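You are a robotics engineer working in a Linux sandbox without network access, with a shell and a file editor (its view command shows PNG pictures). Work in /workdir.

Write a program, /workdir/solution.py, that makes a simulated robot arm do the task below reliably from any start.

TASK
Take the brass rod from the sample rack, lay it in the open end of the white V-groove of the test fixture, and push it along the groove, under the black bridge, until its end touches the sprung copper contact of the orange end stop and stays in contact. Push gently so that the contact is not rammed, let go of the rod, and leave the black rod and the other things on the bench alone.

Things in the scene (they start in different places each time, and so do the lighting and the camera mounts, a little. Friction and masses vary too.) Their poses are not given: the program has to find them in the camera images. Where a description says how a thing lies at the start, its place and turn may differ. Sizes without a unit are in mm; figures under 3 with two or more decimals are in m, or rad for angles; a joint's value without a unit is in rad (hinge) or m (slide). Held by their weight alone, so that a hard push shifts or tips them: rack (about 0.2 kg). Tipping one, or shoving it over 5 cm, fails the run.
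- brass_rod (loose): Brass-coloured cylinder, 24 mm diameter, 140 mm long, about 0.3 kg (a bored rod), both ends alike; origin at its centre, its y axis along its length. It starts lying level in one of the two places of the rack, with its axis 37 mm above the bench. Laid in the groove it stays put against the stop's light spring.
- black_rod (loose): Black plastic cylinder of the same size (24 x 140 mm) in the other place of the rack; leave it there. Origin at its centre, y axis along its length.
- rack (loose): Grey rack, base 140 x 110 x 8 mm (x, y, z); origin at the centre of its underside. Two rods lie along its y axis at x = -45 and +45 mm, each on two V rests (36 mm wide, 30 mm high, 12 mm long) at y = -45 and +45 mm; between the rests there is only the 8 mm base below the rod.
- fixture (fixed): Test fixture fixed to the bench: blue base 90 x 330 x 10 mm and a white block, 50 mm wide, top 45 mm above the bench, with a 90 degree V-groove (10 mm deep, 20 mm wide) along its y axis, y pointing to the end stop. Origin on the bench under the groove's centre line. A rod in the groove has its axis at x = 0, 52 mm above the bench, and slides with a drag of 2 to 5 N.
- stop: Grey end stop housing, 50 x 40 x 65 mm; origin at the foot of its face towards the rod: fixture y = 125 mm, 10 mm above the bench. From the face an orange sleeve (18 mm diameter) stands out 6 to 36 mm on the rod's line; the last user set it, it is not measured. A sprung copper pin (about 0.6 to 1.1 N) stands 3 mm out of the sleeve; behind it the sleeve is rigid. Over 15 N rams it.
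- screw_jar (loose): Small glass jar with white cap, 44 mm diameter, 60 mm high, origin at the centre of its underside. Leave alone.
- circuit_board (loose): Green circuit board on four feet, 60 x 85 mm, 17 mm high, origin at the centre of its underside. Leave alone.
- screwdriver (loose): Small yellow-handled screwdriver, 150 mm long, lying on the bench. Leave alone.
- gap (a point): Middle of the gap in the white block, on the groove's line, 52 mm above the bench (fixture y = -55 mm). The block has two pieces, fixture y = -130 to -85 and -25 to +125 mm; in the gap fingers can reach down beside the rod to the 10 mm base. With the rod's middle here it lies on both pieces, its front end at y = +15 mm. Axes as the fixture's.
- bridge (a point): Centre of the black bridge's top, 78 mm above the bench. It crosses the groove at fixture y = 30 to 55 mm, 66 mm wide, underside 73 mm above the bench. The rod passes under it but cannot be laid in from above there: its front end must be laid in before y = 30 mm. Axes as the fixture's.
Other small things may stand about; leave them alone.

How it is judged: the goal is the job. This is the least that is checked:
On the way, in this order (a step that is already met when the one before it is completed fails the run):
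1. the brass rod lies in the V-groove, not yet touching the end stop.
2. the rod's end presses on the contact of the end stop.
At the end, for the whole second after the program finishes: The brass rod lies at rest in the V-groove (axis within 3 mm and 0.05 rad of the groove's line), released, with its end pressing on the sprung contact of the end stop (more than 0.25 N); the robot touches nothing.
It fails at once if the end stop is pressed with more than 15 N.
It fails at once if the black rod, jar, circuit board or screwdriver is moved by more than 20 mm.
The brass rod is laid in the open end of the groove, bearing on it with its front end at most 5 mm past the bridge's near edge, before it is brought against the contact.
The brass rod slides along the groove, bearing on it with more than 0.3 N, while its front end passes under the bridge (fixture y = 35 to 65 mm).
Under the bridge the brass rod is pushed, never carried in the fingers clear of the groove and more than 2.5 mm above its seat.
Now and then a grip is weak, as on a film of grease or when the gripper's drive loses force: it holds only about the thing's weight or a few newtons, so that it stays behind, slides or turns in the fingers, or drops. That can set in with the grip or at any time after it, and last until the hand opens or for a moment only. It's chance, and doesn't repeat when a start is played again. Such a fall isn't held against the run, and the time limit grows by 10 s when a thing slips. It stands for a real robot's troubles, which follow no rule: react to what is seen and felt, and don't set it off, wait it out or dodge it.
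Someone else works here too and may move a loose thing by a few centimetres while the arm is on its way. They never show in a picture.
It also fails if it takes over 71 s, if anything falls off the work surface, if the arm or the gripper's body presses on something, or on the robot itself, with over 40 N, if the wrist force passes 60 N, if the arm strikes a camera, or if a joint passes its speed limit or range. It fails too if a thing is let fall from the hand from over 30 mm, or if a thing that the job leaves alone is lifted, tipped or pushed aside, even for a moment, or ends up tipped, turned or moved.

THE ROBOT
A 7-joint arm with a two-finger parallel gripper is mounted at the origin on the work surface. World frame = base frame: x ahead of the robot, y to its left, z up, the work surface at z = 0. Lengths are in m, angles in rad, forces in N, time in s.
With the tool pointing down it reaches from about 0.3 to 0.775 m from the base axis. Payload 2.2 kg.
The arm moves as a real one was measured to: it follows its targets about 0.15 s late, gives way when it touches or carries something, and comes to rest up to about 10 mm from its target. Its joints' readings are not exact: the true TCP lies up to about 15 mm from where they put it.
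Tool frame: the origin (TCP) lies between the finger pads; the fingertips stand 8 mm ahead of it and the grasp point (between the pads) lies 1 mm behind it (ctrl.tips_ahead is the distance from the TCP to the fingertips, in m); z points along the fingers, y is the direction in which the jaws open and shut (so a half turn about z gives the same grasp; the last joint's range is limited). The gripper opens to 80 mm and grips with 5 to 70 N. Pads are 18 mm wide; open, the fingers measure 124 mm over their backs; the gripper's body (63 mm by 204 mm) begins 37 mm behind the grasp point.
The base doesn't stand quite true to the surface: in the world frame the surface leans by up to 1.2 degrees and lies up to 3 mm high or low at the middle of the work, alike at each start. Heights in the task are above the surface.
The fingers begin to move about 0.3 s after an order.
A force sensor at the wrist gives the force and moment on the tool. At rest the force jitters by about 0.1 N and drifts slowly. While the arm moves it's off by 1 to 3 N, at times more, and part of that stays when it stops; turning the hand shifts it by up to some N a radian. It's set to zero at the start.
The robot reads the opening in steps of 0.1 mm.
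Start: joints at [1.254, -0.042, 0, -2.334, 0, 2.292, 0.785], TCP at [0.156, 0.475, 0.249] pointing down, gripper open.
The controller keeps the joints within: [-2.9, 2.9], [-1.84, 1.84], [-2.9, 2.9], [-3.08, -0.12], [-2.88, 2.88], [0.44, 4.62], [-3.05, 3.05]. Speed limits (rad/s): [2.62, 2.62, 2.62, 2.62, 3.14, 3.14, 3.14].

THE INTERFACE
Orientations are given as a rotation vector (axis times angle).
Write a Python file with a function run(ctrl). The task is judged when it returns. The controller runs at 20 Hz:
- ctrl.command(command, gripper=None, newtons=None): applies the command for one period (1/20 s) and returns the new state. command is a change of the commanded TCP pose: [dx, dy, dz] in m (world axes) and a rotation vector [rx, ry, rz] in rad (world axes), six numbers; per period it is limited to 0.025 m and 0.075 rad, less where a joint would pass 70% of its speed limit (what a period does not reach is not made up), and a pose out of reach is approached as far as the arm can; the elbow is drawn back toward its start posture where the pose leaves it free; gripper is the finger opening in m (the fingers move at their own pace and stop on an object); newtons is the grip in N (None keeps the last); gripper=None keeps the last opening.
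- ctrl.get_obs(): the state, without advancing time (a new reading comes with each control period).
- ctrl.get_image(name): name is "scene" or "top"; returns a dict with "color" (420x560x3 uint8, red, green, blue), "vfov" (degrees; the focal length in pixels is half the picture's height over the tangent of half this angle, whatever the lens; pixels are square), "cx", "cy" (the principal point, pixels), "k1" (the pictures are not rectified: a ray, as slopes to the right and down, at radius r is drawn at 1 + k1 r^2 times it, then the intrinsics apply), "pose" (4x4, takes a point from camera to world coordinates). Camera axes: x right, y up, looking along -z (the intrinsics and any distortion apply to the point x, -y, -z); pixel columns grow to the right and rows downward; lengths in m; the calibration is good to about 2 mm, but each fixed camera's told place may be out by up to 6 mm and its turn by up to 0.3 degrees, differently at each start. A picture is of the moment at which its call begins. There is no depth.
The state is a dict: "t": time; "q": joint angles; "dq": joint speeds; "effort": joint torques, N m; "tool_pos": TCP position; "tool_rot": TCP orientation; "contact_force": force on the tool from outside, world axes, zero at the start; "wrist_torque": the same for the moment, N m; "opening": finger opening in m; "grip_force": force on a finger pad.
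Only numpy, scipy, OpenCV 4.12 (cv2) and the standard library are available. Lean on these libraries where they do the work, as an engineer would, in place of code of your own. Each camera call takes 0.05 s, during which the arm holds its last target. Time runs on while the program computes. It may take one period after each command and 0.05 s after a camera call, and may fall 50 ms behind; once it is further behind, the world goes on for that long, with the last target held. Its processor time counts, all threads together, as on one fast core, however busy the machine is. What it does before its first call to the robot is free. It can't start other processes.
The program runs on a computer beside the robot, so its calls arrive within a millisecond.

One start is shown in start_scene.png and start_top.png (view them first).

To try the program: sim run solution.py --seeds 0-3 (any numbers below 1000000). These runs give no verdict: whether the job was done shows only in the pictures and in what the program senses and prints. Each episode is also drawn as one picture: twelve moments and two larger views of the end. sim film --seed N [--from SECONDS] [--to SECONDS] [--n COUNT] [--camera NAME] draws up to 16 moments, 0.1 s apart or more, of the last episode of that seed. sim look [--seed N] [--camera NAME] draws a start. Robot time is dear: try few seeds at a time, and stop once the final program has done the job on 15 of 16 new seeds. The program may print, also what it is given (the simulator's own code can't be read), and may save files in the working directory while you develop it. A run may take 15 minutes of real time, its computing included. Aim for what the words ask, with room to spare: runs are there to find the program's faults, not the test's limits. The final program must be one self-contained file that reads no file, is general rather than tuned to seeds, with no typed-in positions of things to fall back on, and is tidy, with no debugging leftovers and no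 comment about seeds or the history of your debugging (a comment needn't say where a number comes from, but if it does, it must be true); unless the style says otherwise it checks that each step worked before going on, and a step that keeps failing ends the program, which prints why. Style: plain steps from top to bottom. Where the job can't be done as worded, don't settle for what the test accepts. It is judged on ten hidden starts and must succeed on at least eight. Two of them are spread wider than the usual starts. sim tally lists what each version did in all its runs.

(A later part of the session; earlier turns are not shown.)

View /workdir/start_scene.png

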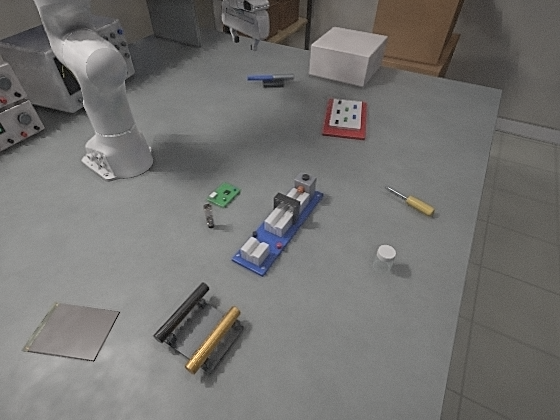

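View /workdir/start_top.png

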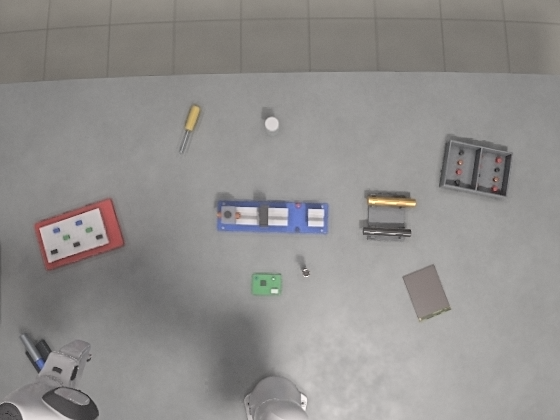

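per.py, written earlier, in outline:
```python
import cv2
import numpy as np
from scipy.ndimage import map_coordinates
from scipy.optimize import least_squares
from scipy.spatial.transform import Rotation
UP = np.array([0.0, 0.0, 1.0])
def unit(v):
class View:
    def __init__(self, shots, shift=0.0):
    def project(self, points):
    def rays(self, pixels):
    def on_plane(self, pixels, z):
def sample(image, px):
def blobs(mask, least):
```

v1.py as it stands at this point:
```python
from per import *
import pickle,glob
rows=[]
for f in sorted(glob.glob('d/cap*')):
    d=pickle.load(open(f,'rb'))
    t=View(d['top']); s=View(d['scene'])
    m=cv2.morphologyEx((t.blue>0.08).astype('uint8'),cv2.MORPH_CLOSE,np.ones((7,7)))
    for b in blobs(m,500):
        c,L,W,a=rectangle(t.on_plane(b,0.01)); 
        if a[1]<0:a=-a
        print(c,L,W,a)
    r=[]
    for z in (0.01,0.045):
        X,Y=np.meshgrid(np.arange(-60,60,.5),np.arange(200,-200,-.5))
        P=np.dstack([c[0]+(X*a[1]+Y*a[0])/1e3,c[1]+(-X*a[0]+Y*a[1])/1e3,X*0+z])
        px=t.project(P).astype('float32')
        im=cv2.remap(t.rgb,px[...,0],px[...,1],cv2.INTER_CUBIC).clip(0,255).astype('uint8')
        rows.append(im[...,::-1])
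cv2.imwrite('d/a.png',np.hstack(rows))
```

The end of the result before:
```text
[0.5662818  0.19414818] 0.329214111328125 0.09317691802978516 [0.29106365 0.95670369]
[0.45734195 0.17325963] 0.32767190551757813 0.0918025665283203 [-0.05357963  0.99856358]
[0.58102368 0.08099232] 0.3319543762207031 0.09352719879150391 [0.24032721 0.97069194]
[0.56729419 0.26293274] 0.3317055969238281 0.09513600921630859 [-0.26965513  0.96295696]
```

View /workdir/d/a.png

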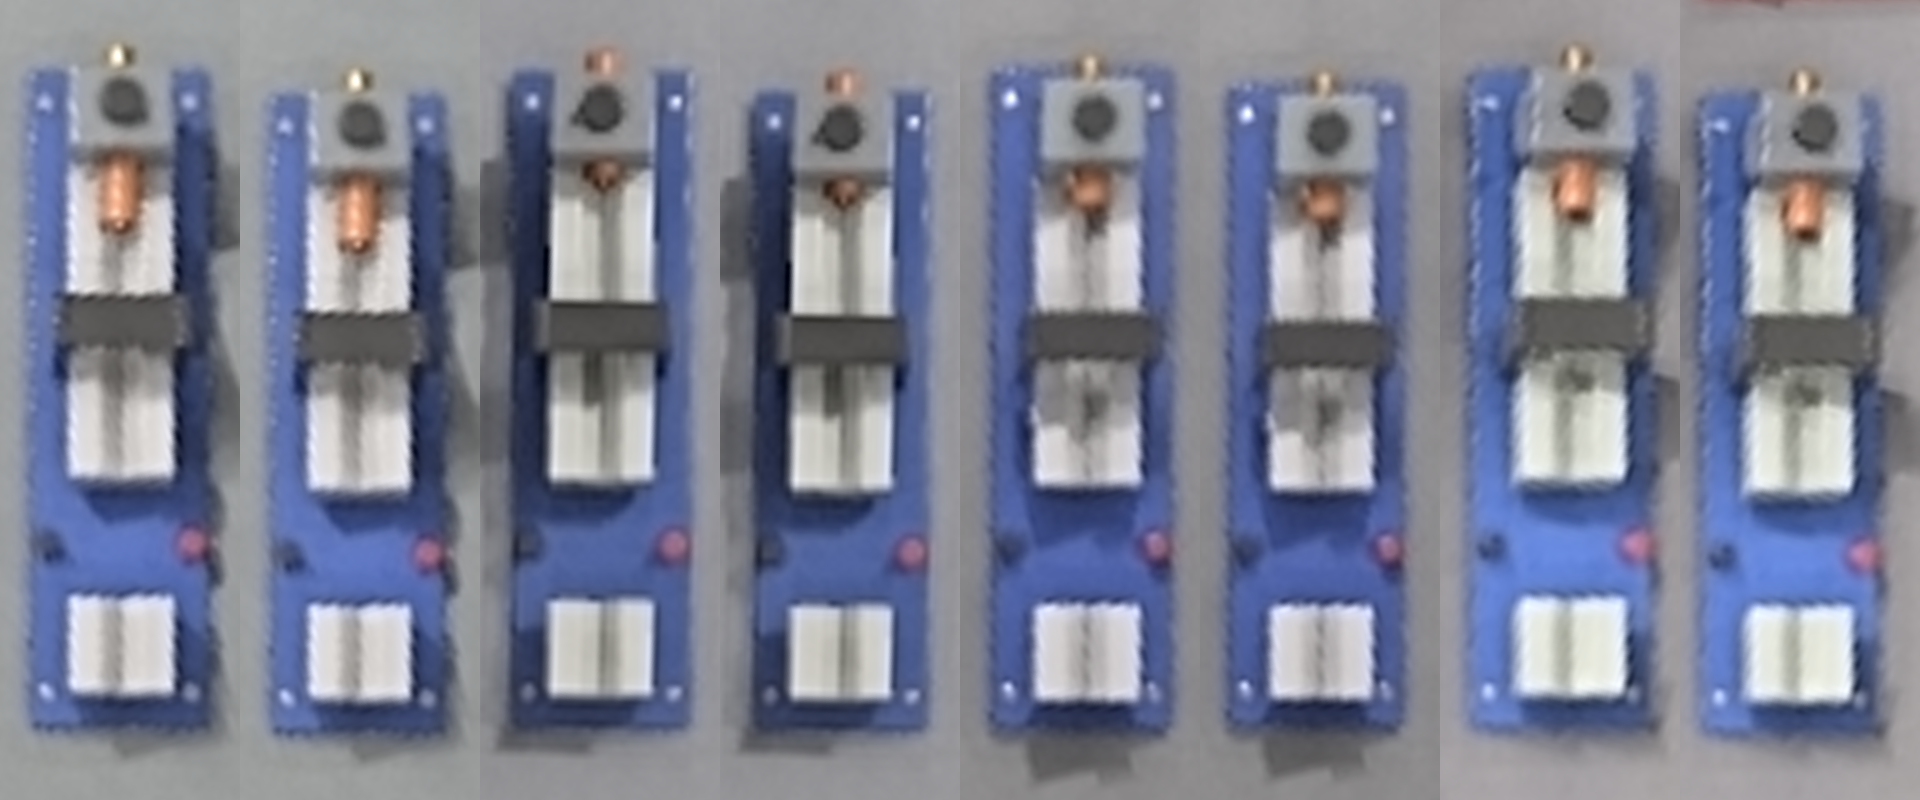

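```bash
cd /workdir; cat >> per.py <<'E'

# Fixture as boxes (half width, y from, y to, z from, z to), in its own frame.
BASE = (0.045, -0.145, 0.185, 0.0, 0.010)
BLOCKS = [(0.025, -0.130, -0.085, 0.010, 0.045), (0.025, -0.025, 0.125, 0.010, 0.045)]
BRIDGE = (0.033, 0.030, 0.055, 0.073, 0.078)
BRIDGE_HULL = (0.033, 0.030, 0.055, 0.010, 0.078)
STOP = (0.025, 0.125, 0.165, 0.010, 0.075)

class Frame:
    def __init__(self, origin, rotation):
        self.origin, self.rotation = np.asarray(origin, float), rotation
        self.matrix = rotation.as_matrix()
        self.x, self.y, self.z = self.matrix.T
    def to_world(self, p):
        return self.origin + np.asarray(p) @ self.matrix.T
    def to_local(self, p):
        return (p - self.origin) @ self.matrix

def fixture_frame(p):
    return Frame(p[:3], Rotation.from_euler("xyz", p[3:6]))

def hidden(points, eye, boxes):
    out = np.zeros(len(points), bool)
    for w, y0, y1, z0, z1 in boxes:
        t0 = (np.array([-w, y0, z0]) + 3e-4 - points) / (eye - points)
        t1 = (np.array([w, y1, z1]) - 3e-4 - points) / (eye - points)
        enter, leave = np.minimum(t0, t1).max(1), np.maximum(t0, t1).min(1)
        out |= (enter < leave) & (leave > 0)
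    return out

def fixture_edges(eye):
    pieces = []
    for box in (BASE, *BLOCKS, BRIDGE):
        w, y0, y1, z0, z1 = box
        lines = []
        for s in (-1, 1):
            z = z0 if box is BASE and s * eye[0] > w else z1
            lines.append(([s * w, y0, z], [s * w, y1, z]))
        for s, y in ((-1, y0), (1, y1)):
            z = z0 if box is BASE and s * (eye[1] - y) > 0 else z1
            if box in BLOCKS:
                lines += [([k * 0.010, y, z], [k * w, y, z]) for k in (-1, 1)]
                if eye[2] < 0.9:
                    lines += [([k * w, y, z0], [k * w, y, z1]) for k in (-1, 1)]
            else:
                lines.append(([-w, y, z], [w, y, z]))
        for a, b in np.array(lines):
            n = max(1, round(np.linalg.norm(b - a) / 0.025))
            for i in range(n):
                piece = a + (b - a) * (i + np.linspace(0.15, 0.85, 7))[:, None] / n
                if not hidden(piece, eye, (BASE, *BLOCKS, BRIDGE_HULL, STOP)).any():
                    pieces.append(piece)
    return np.array(pieces)

def edge_profiles(view, pixels, offsets):
    along = unit(pixels[:, -1] - pixels[:, 0])
    normal = along[:, ::-1] * [1, -1]
    grid = pixels[:, None] + offsets[None, :, None, None] * normal[:, None, None]
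    n = normal[:, None, None] * 0.6
    step = [(sample(view.rgb[..., c], grid + n) - sample(view.rgb[..., c], grid - n)).mean(2) for c in range(3)]
    return normal, np.linalg.norm(step, axis=0)

def find_fixture(views):
    top = views[0]
    mask = cv2.morphologyEx((top.blue - np.median(top.blue) > 0.06).astype(np.uint8), cv2.MORPH_CLOSE, np.ones((7, 7)))
    rects = [rectangle(top.on_plane(b, 0.01)) for b in blobs(mask, 500)]
    centre, length, width, axis = min(rects, key=lambda r: abs(r[1] - 0.33) + abs(r[2] - 0.09))
    def blueness(y):
        return sample(top.blue, top.project(np.array([[*(centre + axis * (y + d)), 0.01] for d in (-0.01, 0, 0.01)]))).mean()
    if blueness(0.075) > blueness(-0.075):
        axis = -axis
    p = np.array([*(centre - 0.02 * axis), 0, 0, 0, np.arctan2(-axis[0], axis[1]), 0])
    side = unit(np.cross(views[0].eye - p[:3], views[1].eye - p[:3]))
    edges = [fixture_edges(fixture_frame(p).to_local(v.eye)) for v in views]
    def pixels(p, k):
        return views[k].project(fixture_frame(p).to_world(edges[k]) - (k - 0.5) * p[6] * side)
    for reach in (10, 2.5, 2, 1.5):
        targets = []
        for k, view in enumerate(views):
            px = pixels(p, k)
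            offsets = np.arange(-reach, reach + 0.01, 0.5 if reach > 5 else 0.1)
            normal, strength = edge_profiles(view, px, offsets)
            if reach > 5:
                shifts = np.stack(np.meshgrid(offsets, offsets), -1).reshape(-1, 2)
                score = sum(np.interp(shifts @ n, offsets, np.sqrt(s), 0, 0) for n, s in zip(normal, strength))
                best, weight = normal @ shifts[score.argmax()], np.ones(len(px))
            else:
                best = offsets[strength.argmax(1)]
                weight = np.minimum(strength.max(1) / 30, 1) * (abs(best) < reach - 0.05)
            targets.append((px[:, 3] + best[:, None] * normal, normal, weight))
        def misfit(p):
            r = [((pixels(p, k)[:, 3] - t) * n).sum(1) * w for k, (t, n, w) in enumerate(targets)]
            return np.concatenate([*r, p[3:5] / 0.03])
        fit = least_squares(misfit, p, loss="soft_l1", f_scale=0.3, x_scale=0.01, max_nfev=15)
        p = fit.x
    print(np.round(p*1000,1), np.median(abs(fit.fun)), [np.mean(t[2]).round(2) for t in targets])
    return fixture_frame(p), [(k - 0.5) * p[6] * side for k in range(2)], edges

ROD_HALF, ROD_RADIUS = 0.070, 0.012

def rod_outline(view, centre, axis, n=12):
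    """Points on the rod's silhouette: two flanks and two end arcs."""
    sight = unit(view.eye - centre)
    side = unit(np.cross(axis, sight))
    facing = np.cross(side, axis)
    s = np.linspace(-0.062, 0.062, n)[:, None]
    flanks = [centre + s * axis + k * ROD_RADIUS * side for k in (-1, 1)]
    a = np.linspace(-0.6, 0.6, 5)[:, None]
    ends = []
    for k in (-1, 1):
        end = centre + k * ROD_HALF * axis
        flip = -np.sign(k * axis @ (view.eye - end))
        ends.append(end + ROD_RADIUS * (np.sin(a) * side + flip * np.cos(a) * facing))
    outward = np.vstack([np.tile(-side, (n, 1)), np.tile(side, (n, 1)), np.tile(-axis, (5, 1)), np.tile(axis, (5, 1))])
    return np.vstack(flanks + ends), outward

def rod_axis(p):
    return np.array([np.cos(p[3]) * np.cos(p[4]), np.sin(p[3]) * np.cos(p[4]), np.sin(p[4])])

def fit_rod(views, centre, axis):
    p = np.array([*centre, np.arctan2(axis[1], axis[0]), np.arcsin(axis[2])])
    for reach in (10, 5, 4):
        targets = []
        offsets = np.arange(-reach, reach + 0.01, 0.2)
        for view in views:
            points, outward = rod_outline(view, p[:3], rod_axis(p))
            px = view.project(points)
            normal = unit(view.project(points + 0.001 * outward) - px)
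            grid = px[:, None] + offsets[:, None] * normal[:, None]
            prof = sample(view.brass, grid)
            drop = sample(view.brass, grid - 1.5*normal[:, None]) - sample(view.brass, grid + 1.5*normal[:, None])
            best = offsets[drop.argmax(1)]
            weight = (drop.max(1) > 0.04) * (abs(best) < reach - 0.1)
            targets.append((px + best[:, None] * normal, normal, weight))
        def misfit(p):
            return np.concatenate([((v.project(rod_outline(v, p[:3], rod_axis(p))[0]) - t) * n).sum(1) * w for v, (t, n, w) in zip(views, targets)])
        fit = least_squares(misfit, p, loss="soft_l1", f_scale=0.7, x_scale=0.01, max_nfev=15)
        p = fit.x
    print('rod',np.round(p*1000,1), np.median(abs(fit.fun)), [np.mean(t[2]).round(2) for t in targets])
    return p[:3], rod_axis(p)

def find_rod(views):
    top = views[0]
    rects = [rectangle(top.on_plane(b, 0.037)) for b in blobs(top.brass - np.median(top.brass) > 0.08, 100)]
    centre, length, width, axis = min(rects, key=lambda r: abs(r[1] - 0.14) + abs(r[2] - 0.024))
    return fit_rod(views, [*centre, 0.037], [*axis, 0])
E
cat > v1.py <<'E'
from per import *
import pickle,glob,time
rows=[]
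def crop(v,pts,Z=5,S=(150,130)):
    px=v.project(pts).reshape(-1,2); c=(px.min(0)+px.max(0))/2
    o=(c-np.array(S)/2).astype(int).clip(0)
    im=cv2.resize(np.pad(v.rgb,((0,200),(0,200),(0,0)))[o[1]:o[1]+S[1],o[0]:o[0]+S[0],::-1],None,fx=Z,fy=Z,interpolation=cv2.INTER_CUBIC).clip(0,255).astype('uint8')
    for q in (px-o+.5)*Z-.5: cv2.circle(im,tuple(q.round().astype(int)),1,(0,0,255),-1)
    return im
if __name__=='__main__':
  for f in sorted(glob.glob('d/cap*')):
    d=pickle.load(open(f,'rb'))
    t0=time.process_time()
    vs=[View(d['top']),View(d['scene'])]
    F,sh,ed=find_fixture(vs)
    vs=[View(d['top'],sh[0]),View(d['scene'],sh[1])]
    t1=time.process_time()
    c,a=find_rod(vs); print(t1-t0,time.process_time()-t1)
    rows.append(np.hstack([crop(v,F.to_world(e),4,(130,110)) for v,e in zip(vs,ed)]+[crop(v,rod_outline(v,c,a)[0],4,(80,110)) for v in vs]))
  cv2.imwrite('d/a.png',np.vstack(rows))
E
python3 v1.py
```

View /workdir/d/a.png

```text
[ 557.1  173.3    6.6   -8.1   -6.  -294.2    6.1] 0.1755009786318732 [np.float32(0.89), np.float32(0.93)]
rod [ 565.2 -244.8   47.4 1647.6  -54.4] 0.4192343824853729 [np.float64(1.0), np.float64(1.0)]
0.10740311000000013 0.04806267999999991
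[ 4.583e+02  1.541e+02 -2.400e+00 -1.730e+01  1.360e+01  5.540e+01
 -3.000e-01] 0.258617040592636 [np.float32(0.95), np.float32(0.98)]
rod [ 503.6 -230.2   40.2 1531.2  -66.7] 0.40970743154876066 [np.float64(1.0), np.float64(1.0)]
0.09493478999999994 0.04311233999999997
[ 5.740e+02  6.010e+01  5.300e+00 -1.220e+01  4.000e-01 -2.415e+02
  5.200e+00] 0.2661745753233246 [np.float32(0.91), np.float32(0.9)]
rod [ 593.8 -220.7   45.2 1612.3  -47.4] 0.4156997420867757 [np.float64(1.0), np.float64(1.0)]
0.09405019999999986 0.050449050000000106
[ 5.762e+02  2.476e+02 -1.380e+01  0.000e+00 -7.600e+00  2.713e+02
 -4.000e-01] 0.2636305815306649 [np.float32(0.83), np.float32(0.87)]
rod [ 380.7 -261.2   27.9 1671.3   -0. ] 0.5055981567894388 [np.float64(1.0), np.float64(1.0)]
0.0991301899999999 0.038470980000000043
```

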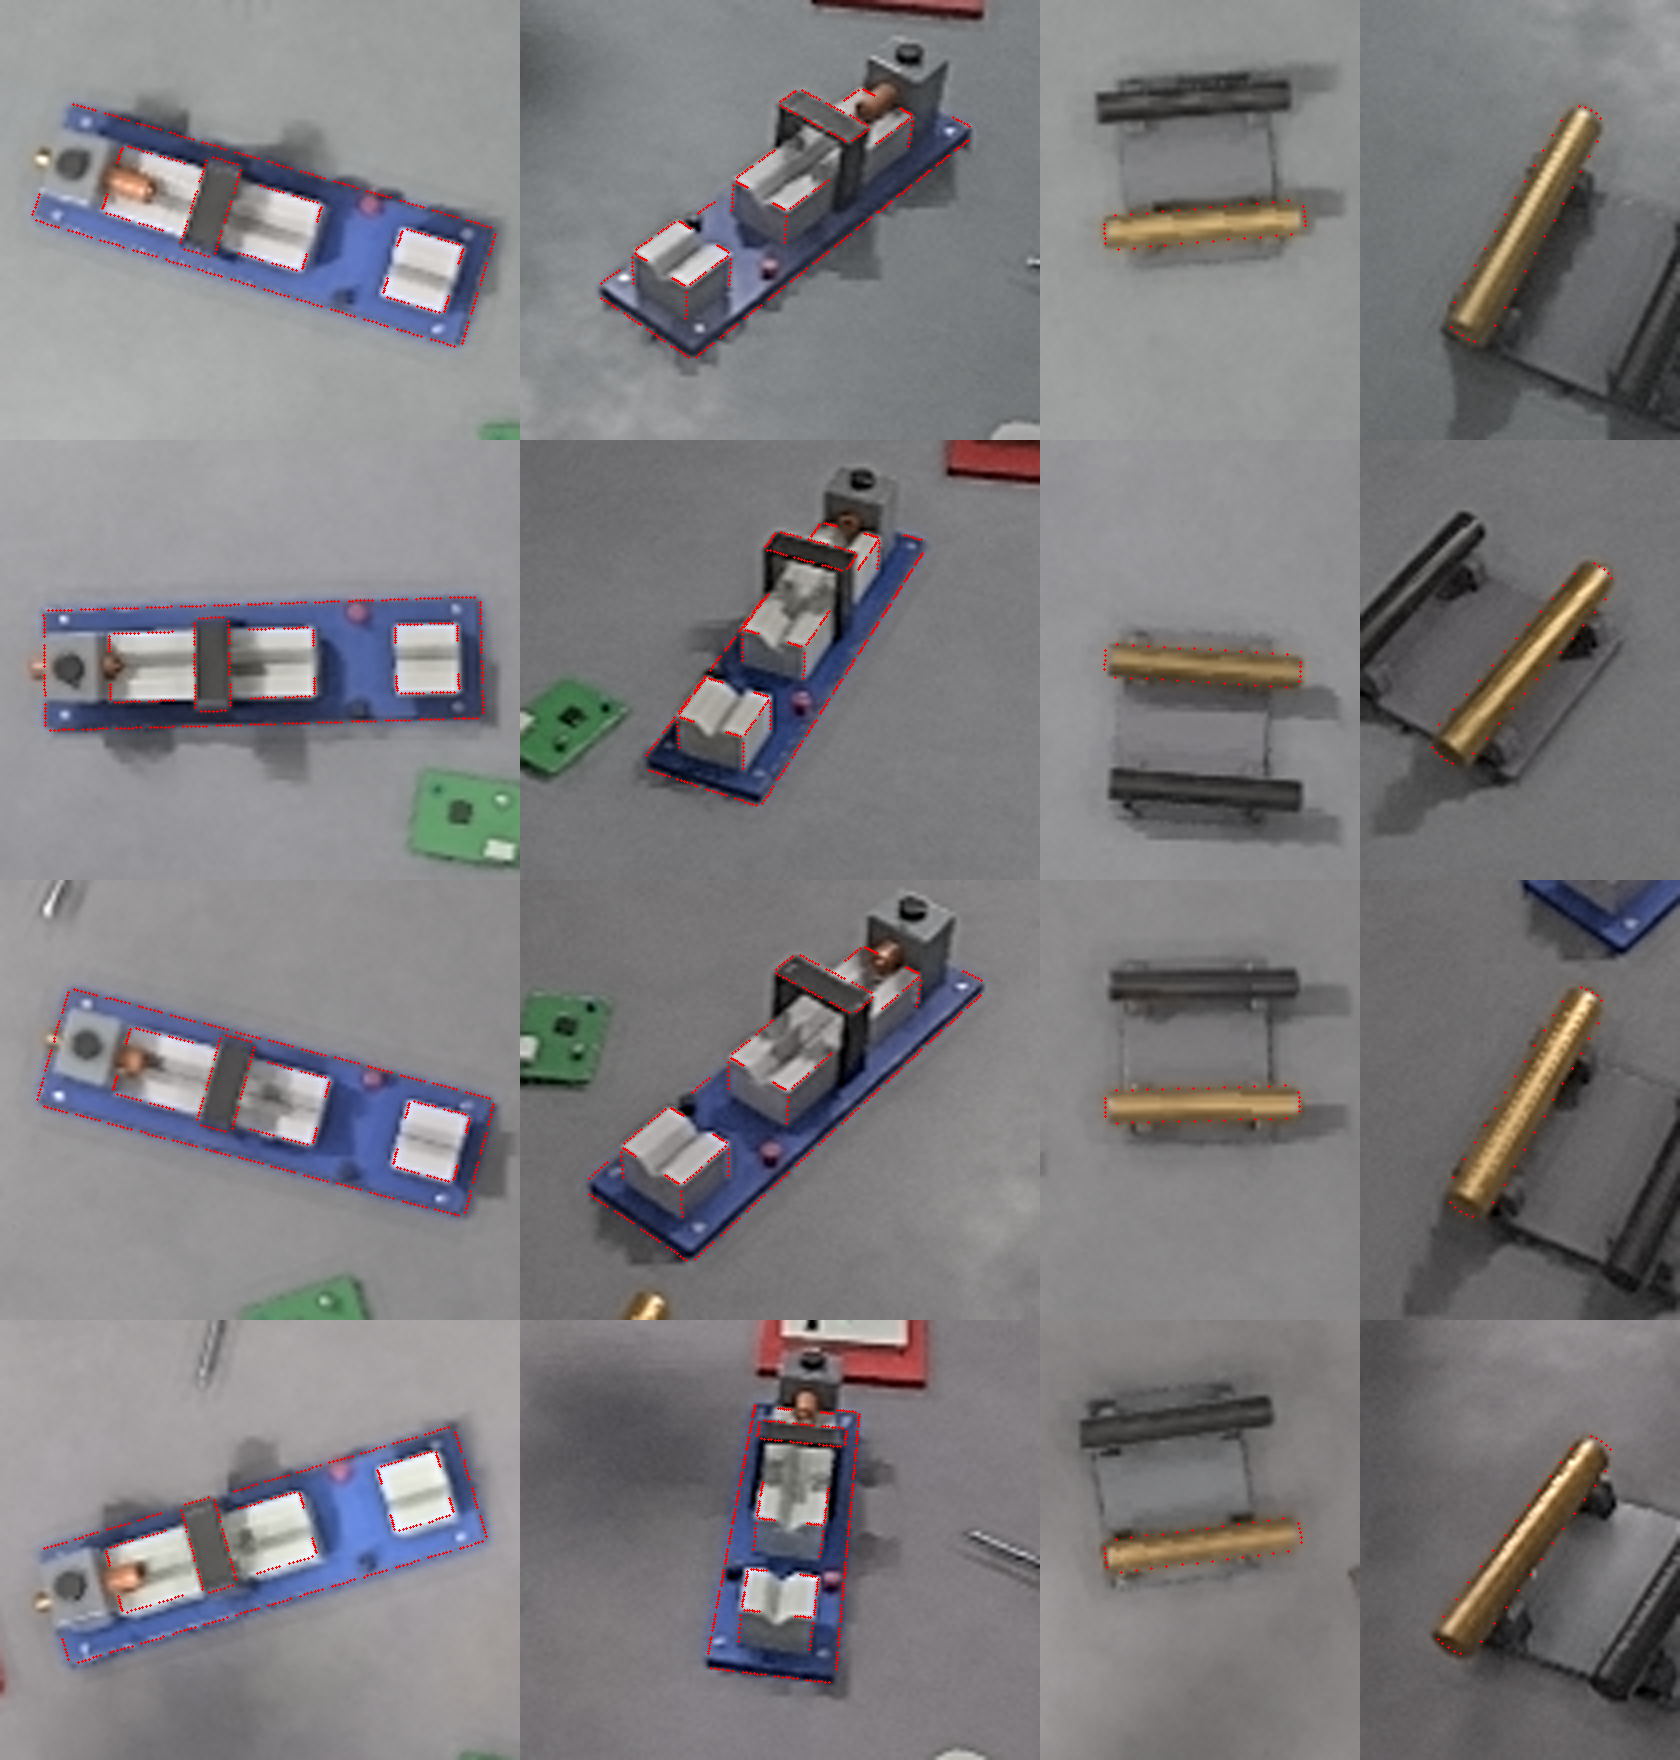

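```bash
cd /workdir; cat > arm0.py <<'E'

def pointing_down(axis):
    x = unit(np.array([axis[0], axis[1], 0.0]))
    if x[1] < 0: x = -x
    return Rotation.from_matrix(np.column_stack([x, np.cross(-UP, x), -UP]))
LOG=[]
class Arm:
    def __init__(self, ctrl):
        self.ctrl = ctrl
        self.obs = ctrl.get_obs()
        self.target = self.obs["tool_pos"].copy()
        self.turn = Rotation.from_rotvec(self.obs["tool_rot"])
    def step(self, delta=np.zeros(3), spin=np.zeros(3), **grip):
        self.obs = self.ctrl.command([*delta, *spin], **grip)
        self.target = self.target + delta
        self.turn = Rotation.from_rotvec(spin) * self.turn
        LOG.append(dict(self.obs,target=self.target.copy(),turn=self.turn.as_rotvec()))
    def wait(self, s, **grip):
        for _ in range(round(s*20)): self.step(**grip)
    def move(self, goal, turn=None, speed=0.25):
        delta = goal - self.target
        spin = (turn * self.turn.inv()).as_rotvec() if turn is not None else np.zeros(3)
        d=np.linalg.norm(delta)
        n = int(20*max(d/speed*1.57, np.linalg.norm(spin)/0.7*1.57, np.sqrt(d*5)))+1
        for share in np.diff(-np.cos(np.linspace(0, np.pi, n+1))/2):
            self.step(delta*share, spin*share)
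E
cat > e1.py <<'E'
import pickle
def run(ctrl):
    arm=Arm(ctrl); S=[]
    def snap(tag):
        d={n:[ctrl.get_image(n) for _ in range(2)] for n in ('top','scene')}
        arm.step(); o=arm.obs
        S.append((tag,d,o)); print(tag,round(o['t'],2),((o['tool_pos']-arm.target)*1e3).round(1),(Rotation.from_rotvec(o['tool_rot'])*arm.turn.inv()).as_rotvec().round(3),o['contact_force'].round(2),o['opening'])
        return d
    d=snap('start')
    vs=[View(d['top']),View(d['scene'])]
    F,sh,ed=find_fixture(vs); c,a=find_rod(vs)
    arm.move(F.to_world([0,-0.055,0.13]),pointing_down(F.y)); arm.wait(0.7); snap('fix')
    arm.wait(1.2,gripper=0.0); snap('fixshut')
    arm.move(np.array([c[0],c[1]+0.15,0.13]),pointing_down(a)); arm.wait(0.7); snap('midshut')
    arm.wait(1.2,gripper=0.08); snap('mid')
    arm.move(np.array([c[0],c[1],0.10]),pointing_down(a)); arm.wait(0.7); snap('rod')
    arm.move(np.array([c[0],c[1],0.10]),Rotation.from_rotvec([-0.5,0,0])*pointing_down(a)); arm.wait(0.7); snap('rodtilt')
    arm.wait(1.2,gripper=0.0); snap('rodtiltshut')
    arm.move(np.array([c[0],c[1],0.10]),pointing_down(a)); arm.wait(0.7); snap('rod')
    for i in range(30): arm.step(np.array([0,0.0005,0]))
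    for i in range(30): arm.step(np.array([0,-0.0005,0]))
    for i in range(30): arm.step(np.array([0,0,0.0005]))
    for i in range(30): arm.step(np.array([0,0,-0.0005]))
    arm.wait(0.5)
    pickle.dump((S,LOG),open('/workdir/d/e1_%d.pkl'%(d['top'][0]['pose'][0,3]*1e6),'wb'))
E
cat per.py arm0.py e1.py > t.py; sim run t.py --seeds 0-2
```

```text
seed 0: ran (25.32 s, 0.07 s of it while the program computed)
  peaks (forces smoothed over 0.04 s; joint_speed as a share of its limit): {'wrist_N': 1.22, 'joint_speed': 0.28}
  printed:
    start 0.25 [-0.  0. -0.] [0. 0. 0.] [-0.08 -0.14  0.02] 0.08054599999999999
    [ 557.1  173.2    6.6   -8.1   -5.9 -294.2    6.1] 0.17612845042730135 [np.float32(0.89), np.float32(0.93)]
    rod [ 566.  -247.1   54.6 1640.9  -42.2] 0.8776592507716974 [np.float64(1.0), np.float64(1.0)]
    fix 4.67 [-3.6  0.9  0.5] [ 0.004  0.001 -0.012] [-0.09 -0.18 -0.23] 0.08054599999999999
    fixshut 6.12 [-3.1  1.2 -0.3] [0.01  0.004 0.002] [-0.08  0.1  -0.12] 0.000412
    midshut 8.47 [-2.4  3.3  1. ] [ 0.006 -0.009 -0.018] [-0.43  0.09  0.21] 0.000412
    mid 9.92 [-2.3  3.2  0.8] [ 0.007 -0.009 -0.009] [-0.38  0.03  0.13] 0.08003099999999999
    rod 11.87 [-1.1  2.7  0.6] [-0.009 -0.013 -0.013] [-0.67 -0.1   0.04] 0.08003099999999999
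    rodtilt 13.97 [-2.5  3.   1.1] [ 0.018  0.017 -0.008] [-0.59 -0.03 -0.28] 0.08003099999999999
    rodtiltshut 15.42 [-2.4  2.6  1.3] [ 0.011  0.016 -0.007] [-0.73 -0.13 -0.36] 0.000412
    rod 17.52 [ 0.8  0.  -2.6] [-0.024 -0.009 -0.008] [-0.36 -0.01  0.1 ] 0.000412
seed 1: ran (26.26 s, 0.06 s of it while the program computed)
  peaks (forces smoothed over 0.04 s; joint_speed as a share of its limit): {'wrist_N': 1.09, 'joint_speed': 0.6}
  printed:
    start 0.25 [-0. -0.  0.] [-0. -0.  0.] [-0.01 -0.   -0.22] 0.08054599999999999
    [ 5.762e+02  2.476e+02 -1.380e+01  3.000e-01 -6.000e+00  2.730e+02
     -1.000e-01] 0.2284470154982735 [np.float32(0.79), np.float32(0.88)]
    rod [ 3.8050e+02 -2.6110e+02  2.7200e+01  1.6773e+03 -1.3000e+00] 0.4615657401912123 [np.float64(1.0), np.float64(1.0)]
    fix 4.66 [-1.8  1.4  0.5] [ 0.011 -0.017 -0.017] [ 0.26  0.17 -0.29] 0.08054599999999999
    fixshut 6.11 [-1.5  1.3  0.1] [ 0.013 -0.015 -0.   ] [0.03 0.37 0.21] 0.000412
    midshut 9.41 [ 1.9  2.5 -4. ] [ 0.011  0.023 -0.019] [0.19 0.38 0.21] 0.000412
    mid 10.86 [ 1.9  2.3 -4. ] [ 0.01   0.023 -0.017] [0.25 0.33 0.17] 0.08003099999999999
    rod 12.81 [-2.6  4.1  0.7] [ 0.004  0.012 -0.007] [0.08 0.39 0.25] 0.08003099999999999
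    rodtilt 14.91 [-1.1  5.7 -0.2] [ 0.025 -0.006  0.003] [0.2  0.48 0.11] 0.08003099999999999
    rodtiltshut 16.36 [-0.4  5.4 -2.2] [ 0.026 -0.004  0.003] [0.03 0.41 0.05] 0.000412
    rod 18.46 [ 1.4  0.6 -3.6] [-0.016 -0.008 -0.007] [0.16 0.17 0.26] 0.000412
seed 2: ran (25.17 s, 0.07 s of it while the program computed)
  peaks (forces smoothed over 0.04 s; joint_speed as a share of its limit): {'wrist_N': 1.28, 'joint_speed': 0.27}
  printed:
    start 0.25 [ 0. -0. -0.] [-0.  0. -0.] [-0.02 -0.15  0.05] 0.08054599999999999
    [ 573.9   60.     5.2  -12.     1.9 -241.7    5.3] 0.27979575021071085 [np.float32(0.91), np.float32(0.92)]
    rod [ 594.1 -222.3   50.3 1603.1  -36.6] 0.38747307014549803 [np.float64(1.0), np.float64(1.0)]
    fix 5.22 [-1.4  2.3 -0.3] [ 0.007 -0.015 -0.013] [-0.15 -0.15 -0.09] 0.08054599999999999
    fixshut 6.67 [-0.7  2.1 -1.4] [ 0.01  -0.012  0.006] [-0.13 -0.27  0.02] 0.000412
    midshut 8.32 [-0.8  2.9  0.1] [ 0.004 -0.02  -0.018] [ 0.08 -0.06  0.03] 0.000412
    mid 9.77 [-0.8  2.8 -0.1] [ 0.005 -0.02  -0.01 ] [ 0.22 -0.06  0.02] 0.08003099999999999
    rod 11.72 [-1.   2.6  0.8] [-0.009 -0.016 -0.013] [0.12 0.   0.19] 0.08003099999999999
    rodtilt 13.82 [-2.6  2.9  1.1] [ 0.019  0.017 -0.008] [ 0.12 -0.07  0.17] 0.08003099999999999
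    rodtiltshut 15.27 [-2.5  2.5  1.3] [ 0.013  0.017 -0.007] [0.02 0.13 0.02] 0.000412
    rod 17.37 [ 1.  -0.1 -2.7] [-0.025 -0.01  -0.008] [-0.05 -0.12  0.02] 0.000412
seed 0 drawn, picture: /workdir/pics/film_7_0.png
seed 1 drawn, picture: /workdir/pics/film_7_1.png
seed 2 drawn, picture: /workdir/pics/film_7_2.png
3 run
```

```bash
cd /workdir; cat > v2.py <<'E'
from v1 import *
import sys
for n,f in enumerate(sorted(glob.glob('d/e1_*'))):
    S,L=pickle.load(open(f,'rb'))
    ims=[]
    for tag,d,o in S[1:]:
        R=Rotation.from_rotvec(o['tool_rot']); w=o['opening']/2
        pts=o['tool_pos']+R.apply([[x,s*w,0.008] for x in(-.009,.009) for s in (-1,1)]+[[x,y,-0.038] for x in (-.0315,.0315) for y in(-.102,.102)])
        ims.append(np.vstack([crop(View(d[k]),pts,3,(150,130)) for k in('scene','top')]))
    cv2.imwrite('d/h%d.png'%n,np.vstack([np.hstack(ims[:4]),np.hstack(ims[4:])]))
    if n==0:
      for o in L[-132::3]: print(round(o['t'],2),(o['target']*1e3).round(1),((o['tool_pos']-o['target'])*1e3).round(1),o['contact_force'].round(2),o['wrist_torque'].round(3))
E
python3 v2.py
```

View /workdir/d/h0.png

View /workdir/d/h2.png

```text
18.21 [ 380.5 -261.1  100. ] [ 1.4  0.6 -3.6] [ 0.17  0.44 -0.09] [-0.029  0.024 -0.011]
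18.56 [ 380.5 -260.1  100. ] [ 1.4 -0.4 -3.6] [ 0.17  0.12 -0.05] [-0.029  0.013  0.008]
18.71 [ 380.5 -258.6  100. ] [ 1.4 -1.8 -3.6] [0.22 0.02 0.06] [-0.039  0.022 -0.004]
18.86 [ 380.5 -257.1  100. ] [ 1.5 -2.8 -3.7] [0.19 0.17 0.27] [-0.033  0.018 -0.005]
19.01 [ 380.5 -255.6  100. ] [ 1.9 -3.5 -3.7] [0.15 0.06 0.12] [-0.038  0.022 -0.001]
19.16 [ 380.5 -254.1  100. ] [ 2.3 -4.1 -3.8] [-0.02 -0.23 -0.13] [-0.031  0.028 -0.003]
19.31 [ 380.5 -252.6  100. ] [ 2.6 -4.6 -4. ] [ 0.58 -0.21 -0.01] [-0.043  0.01  -0.005]
19.46 [ 380.5 -251.1  100. ] [ 2.6 -4.6 -4.4] [ 0.52 -0.13  0.05] [-0.038  0.016 -0.014]
19.61 [ 380.5 -249.6  100. ] [ 2.8 -4.6 -4.9] [ 0.04 -0.03  0.05] [-0.053  0.016 -0.001]
19.76 [ 380.5 -248.1  100. ] [ 3.  -4.6 -5.3] [ 0.41 -0.11  0.09] [-0.043  0.026  0.003]
19.91 [ 380.5 -246.6  100. ] [ 3.1 -4.7 -5.7] [ 0.28 -0.   -0.1 ] [-0.044  0.018 -0.002]
20.06 [ 380.5 -247.1  100. ] [ 3.1 -2.7 -5.9] [-0.36  0.38  0.11] [-0.038  0.012 -0.008]
20.21 [ 380.5 -248.6  100. ] [ 3.3 -0.9 -5.6] [0.23 0.36 0.03] [-0.026 -0.004 -0.003]
20.36 [ 380.5 -250.1  100. ] [ 3.3  0.6 -5.5] [-0.04  0.24 -0.07] [-0.041  0.024 -0.002]
20.51 [ 380.5 -251.6  100. ] [ 3.2  1.9 -5.5] [ 0.49  0.34 -0.01] [-0.045  0.021 -0.011]
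20.66 [ 380.5 -253.1  100. ] [ 2.6  2.4 -5.4] [ 0.08 -0.22 -0.03] [-0.054  0.017  0.002]
20.81 [ 380.5 -254.6  100. ] [ 1.9  2.8 -5.4] [-0.04 -0.08  0.16] [-0.043  0.021 -0.002]
20.96 [ 380.5 -256.1  100. ] [ 1.8  3.1 -5. ] [ 0.09  0.19 -0.22] [-0.038  0.005 -0.003]
21.11 [ 380.5 -257.6  100. ] [ 1.8  3.2 -4.6] [0.3  0.27 0.07] [-0.04   0.007 -0.003]
21.26 [ 380.5 -259.1  100. ] [ 1.8  3.4 -4.1] [ 0.23  0.41 -0.19] [-0.045  0.018 -0.004]
21.41 [ 380.5 -260.6  100. ] [ 1.7  3.5 -3.7] [0.27 0.07 0.05] [-0.044  0.015 -0.002]
21.56 [ 380.5 -261.1  101. ] [ 1.7  2.7 -4.3] [0.08 0.12 0.09] [-0.039  0.033 -0.003]
21.71 [ 380.5 -261.1  102.5] [ 2.1  1.9 -5.4] [0.09 0.25 0.4 ] [-0.041  0.03   0.007]
21.86 [ 380.5 -261.1  104. ] [ 2.6  1.5 -6.4] [0.15 0.43 0.43] [-0.032  0.033  0.002]
22.01 [ 380.5 -261.1  105.5] [ 3.   1.2 -7.3] [ 0.29  0.36 -0.27] [-0.043  0.007 -0.002]
22.16 [ 380.5 -261.1  107. ] [ 3.2  1.1 -7.4] [ 0.39  0.41 -0.11] [-0.019  0.014 -0.008]
22.31 [ 380.5 -261.1  108.5] [ 3.2  1.  -7.2] [ 0.54  0.09 -0.14] [-0.039  0.026  0.007]
22.46 [ 380.5 -261.1  110. ] [ 3.3  0.9 -7.1] [0.54 0.06 0.07] [-0.032  0.025 -0.002]
22.61 [ 380.5 -261.1  111.5] [ 3.3  0.8 -7.1] [0.44 0.26 0.28] [-0.035  0.027 -0.001]
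22.76 [ 380.5 -261.1  113. ] [ 3.3  0.8 -7.2] [0.26 0.17 0.38] [-0.032  0.012 -0.006]
22.91 [ 380.5 -261.1  114.5] [ 3.3  0.7 -7.2] [0.54 0.4  0.12] [-0.037  0.034 -0.003]
23.06 [ 380.5 -261.1  114. ] [ 3.3  0.7 -5.2] [0.11 0.43 0.06] [-0.031  0.017 -0.003]
23.21 [ 380.5 -261.1  112.5] [ 3.3  0.7 -3.2] [0.32 0.45 0.19] [-0.024  0.026  0.011]
23.36 [ 380.5 -261.1  111. ] [ 3.2  0.7 -1.8] [0.17 0.54 0.13] [-0.027  0.028 -0.006]
23.51 [ 380.5 -261.1  109.5] [ 3.2  0.7 -0.3] [0.26 0.39 0.2 ] [-0.027  0.016 -0.003]
23.66 [ 380.5 -261.1  108. ] [2.9 0.8 1. ] [0.09 0.03 0.23] [-0.03   0.02  -0.005]
23.81 [ 380.5 -261.1  106.5] [2.2 1.3 2. ] [ 0.3  -0.05  0.12] [-0.022  0.014 -0.011]
23.96 [ 380.5 -261.1  105. ] [1.6 1.7 3. ] [ 0.47  0.44 -0.02] [-0.017  0.021 -0.004]
24.11 [ 380.5 -261.1  103.5] [1.1 2.  3.4] [0.19 0.19 0.04] [-0.034  0.011 -0.013]
24.26 [ 380.5 -261.1  102. ] [0.4 2.5 3.4] [0.45 0.17 0.46] [-0.046  0.008  0.009]
24.41 [ 380.5 -261.1  100.5] [-0.2  2.8  3.4] [ 0.32  0.34 -0.14] [-0.036  0.012  0.004]
24.56 [ 380.5 -261.1  100. ] [-0.7  3.2  2.6] [-0.03  0.3  -0.06] [-0.032  0.012 -0.001]
24.71 [ 380.5 -261.1  100. ] [-1.   3.4  1.9] [ 0.33  0.31 -0.14] [-0.036  0.008 -0.002]
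24.86 [ 380.5 -261.1  100. ] [-1.   3.4  1.9] [0.35 0.18 0.25] [-0.046  0.01  -0.005]
```

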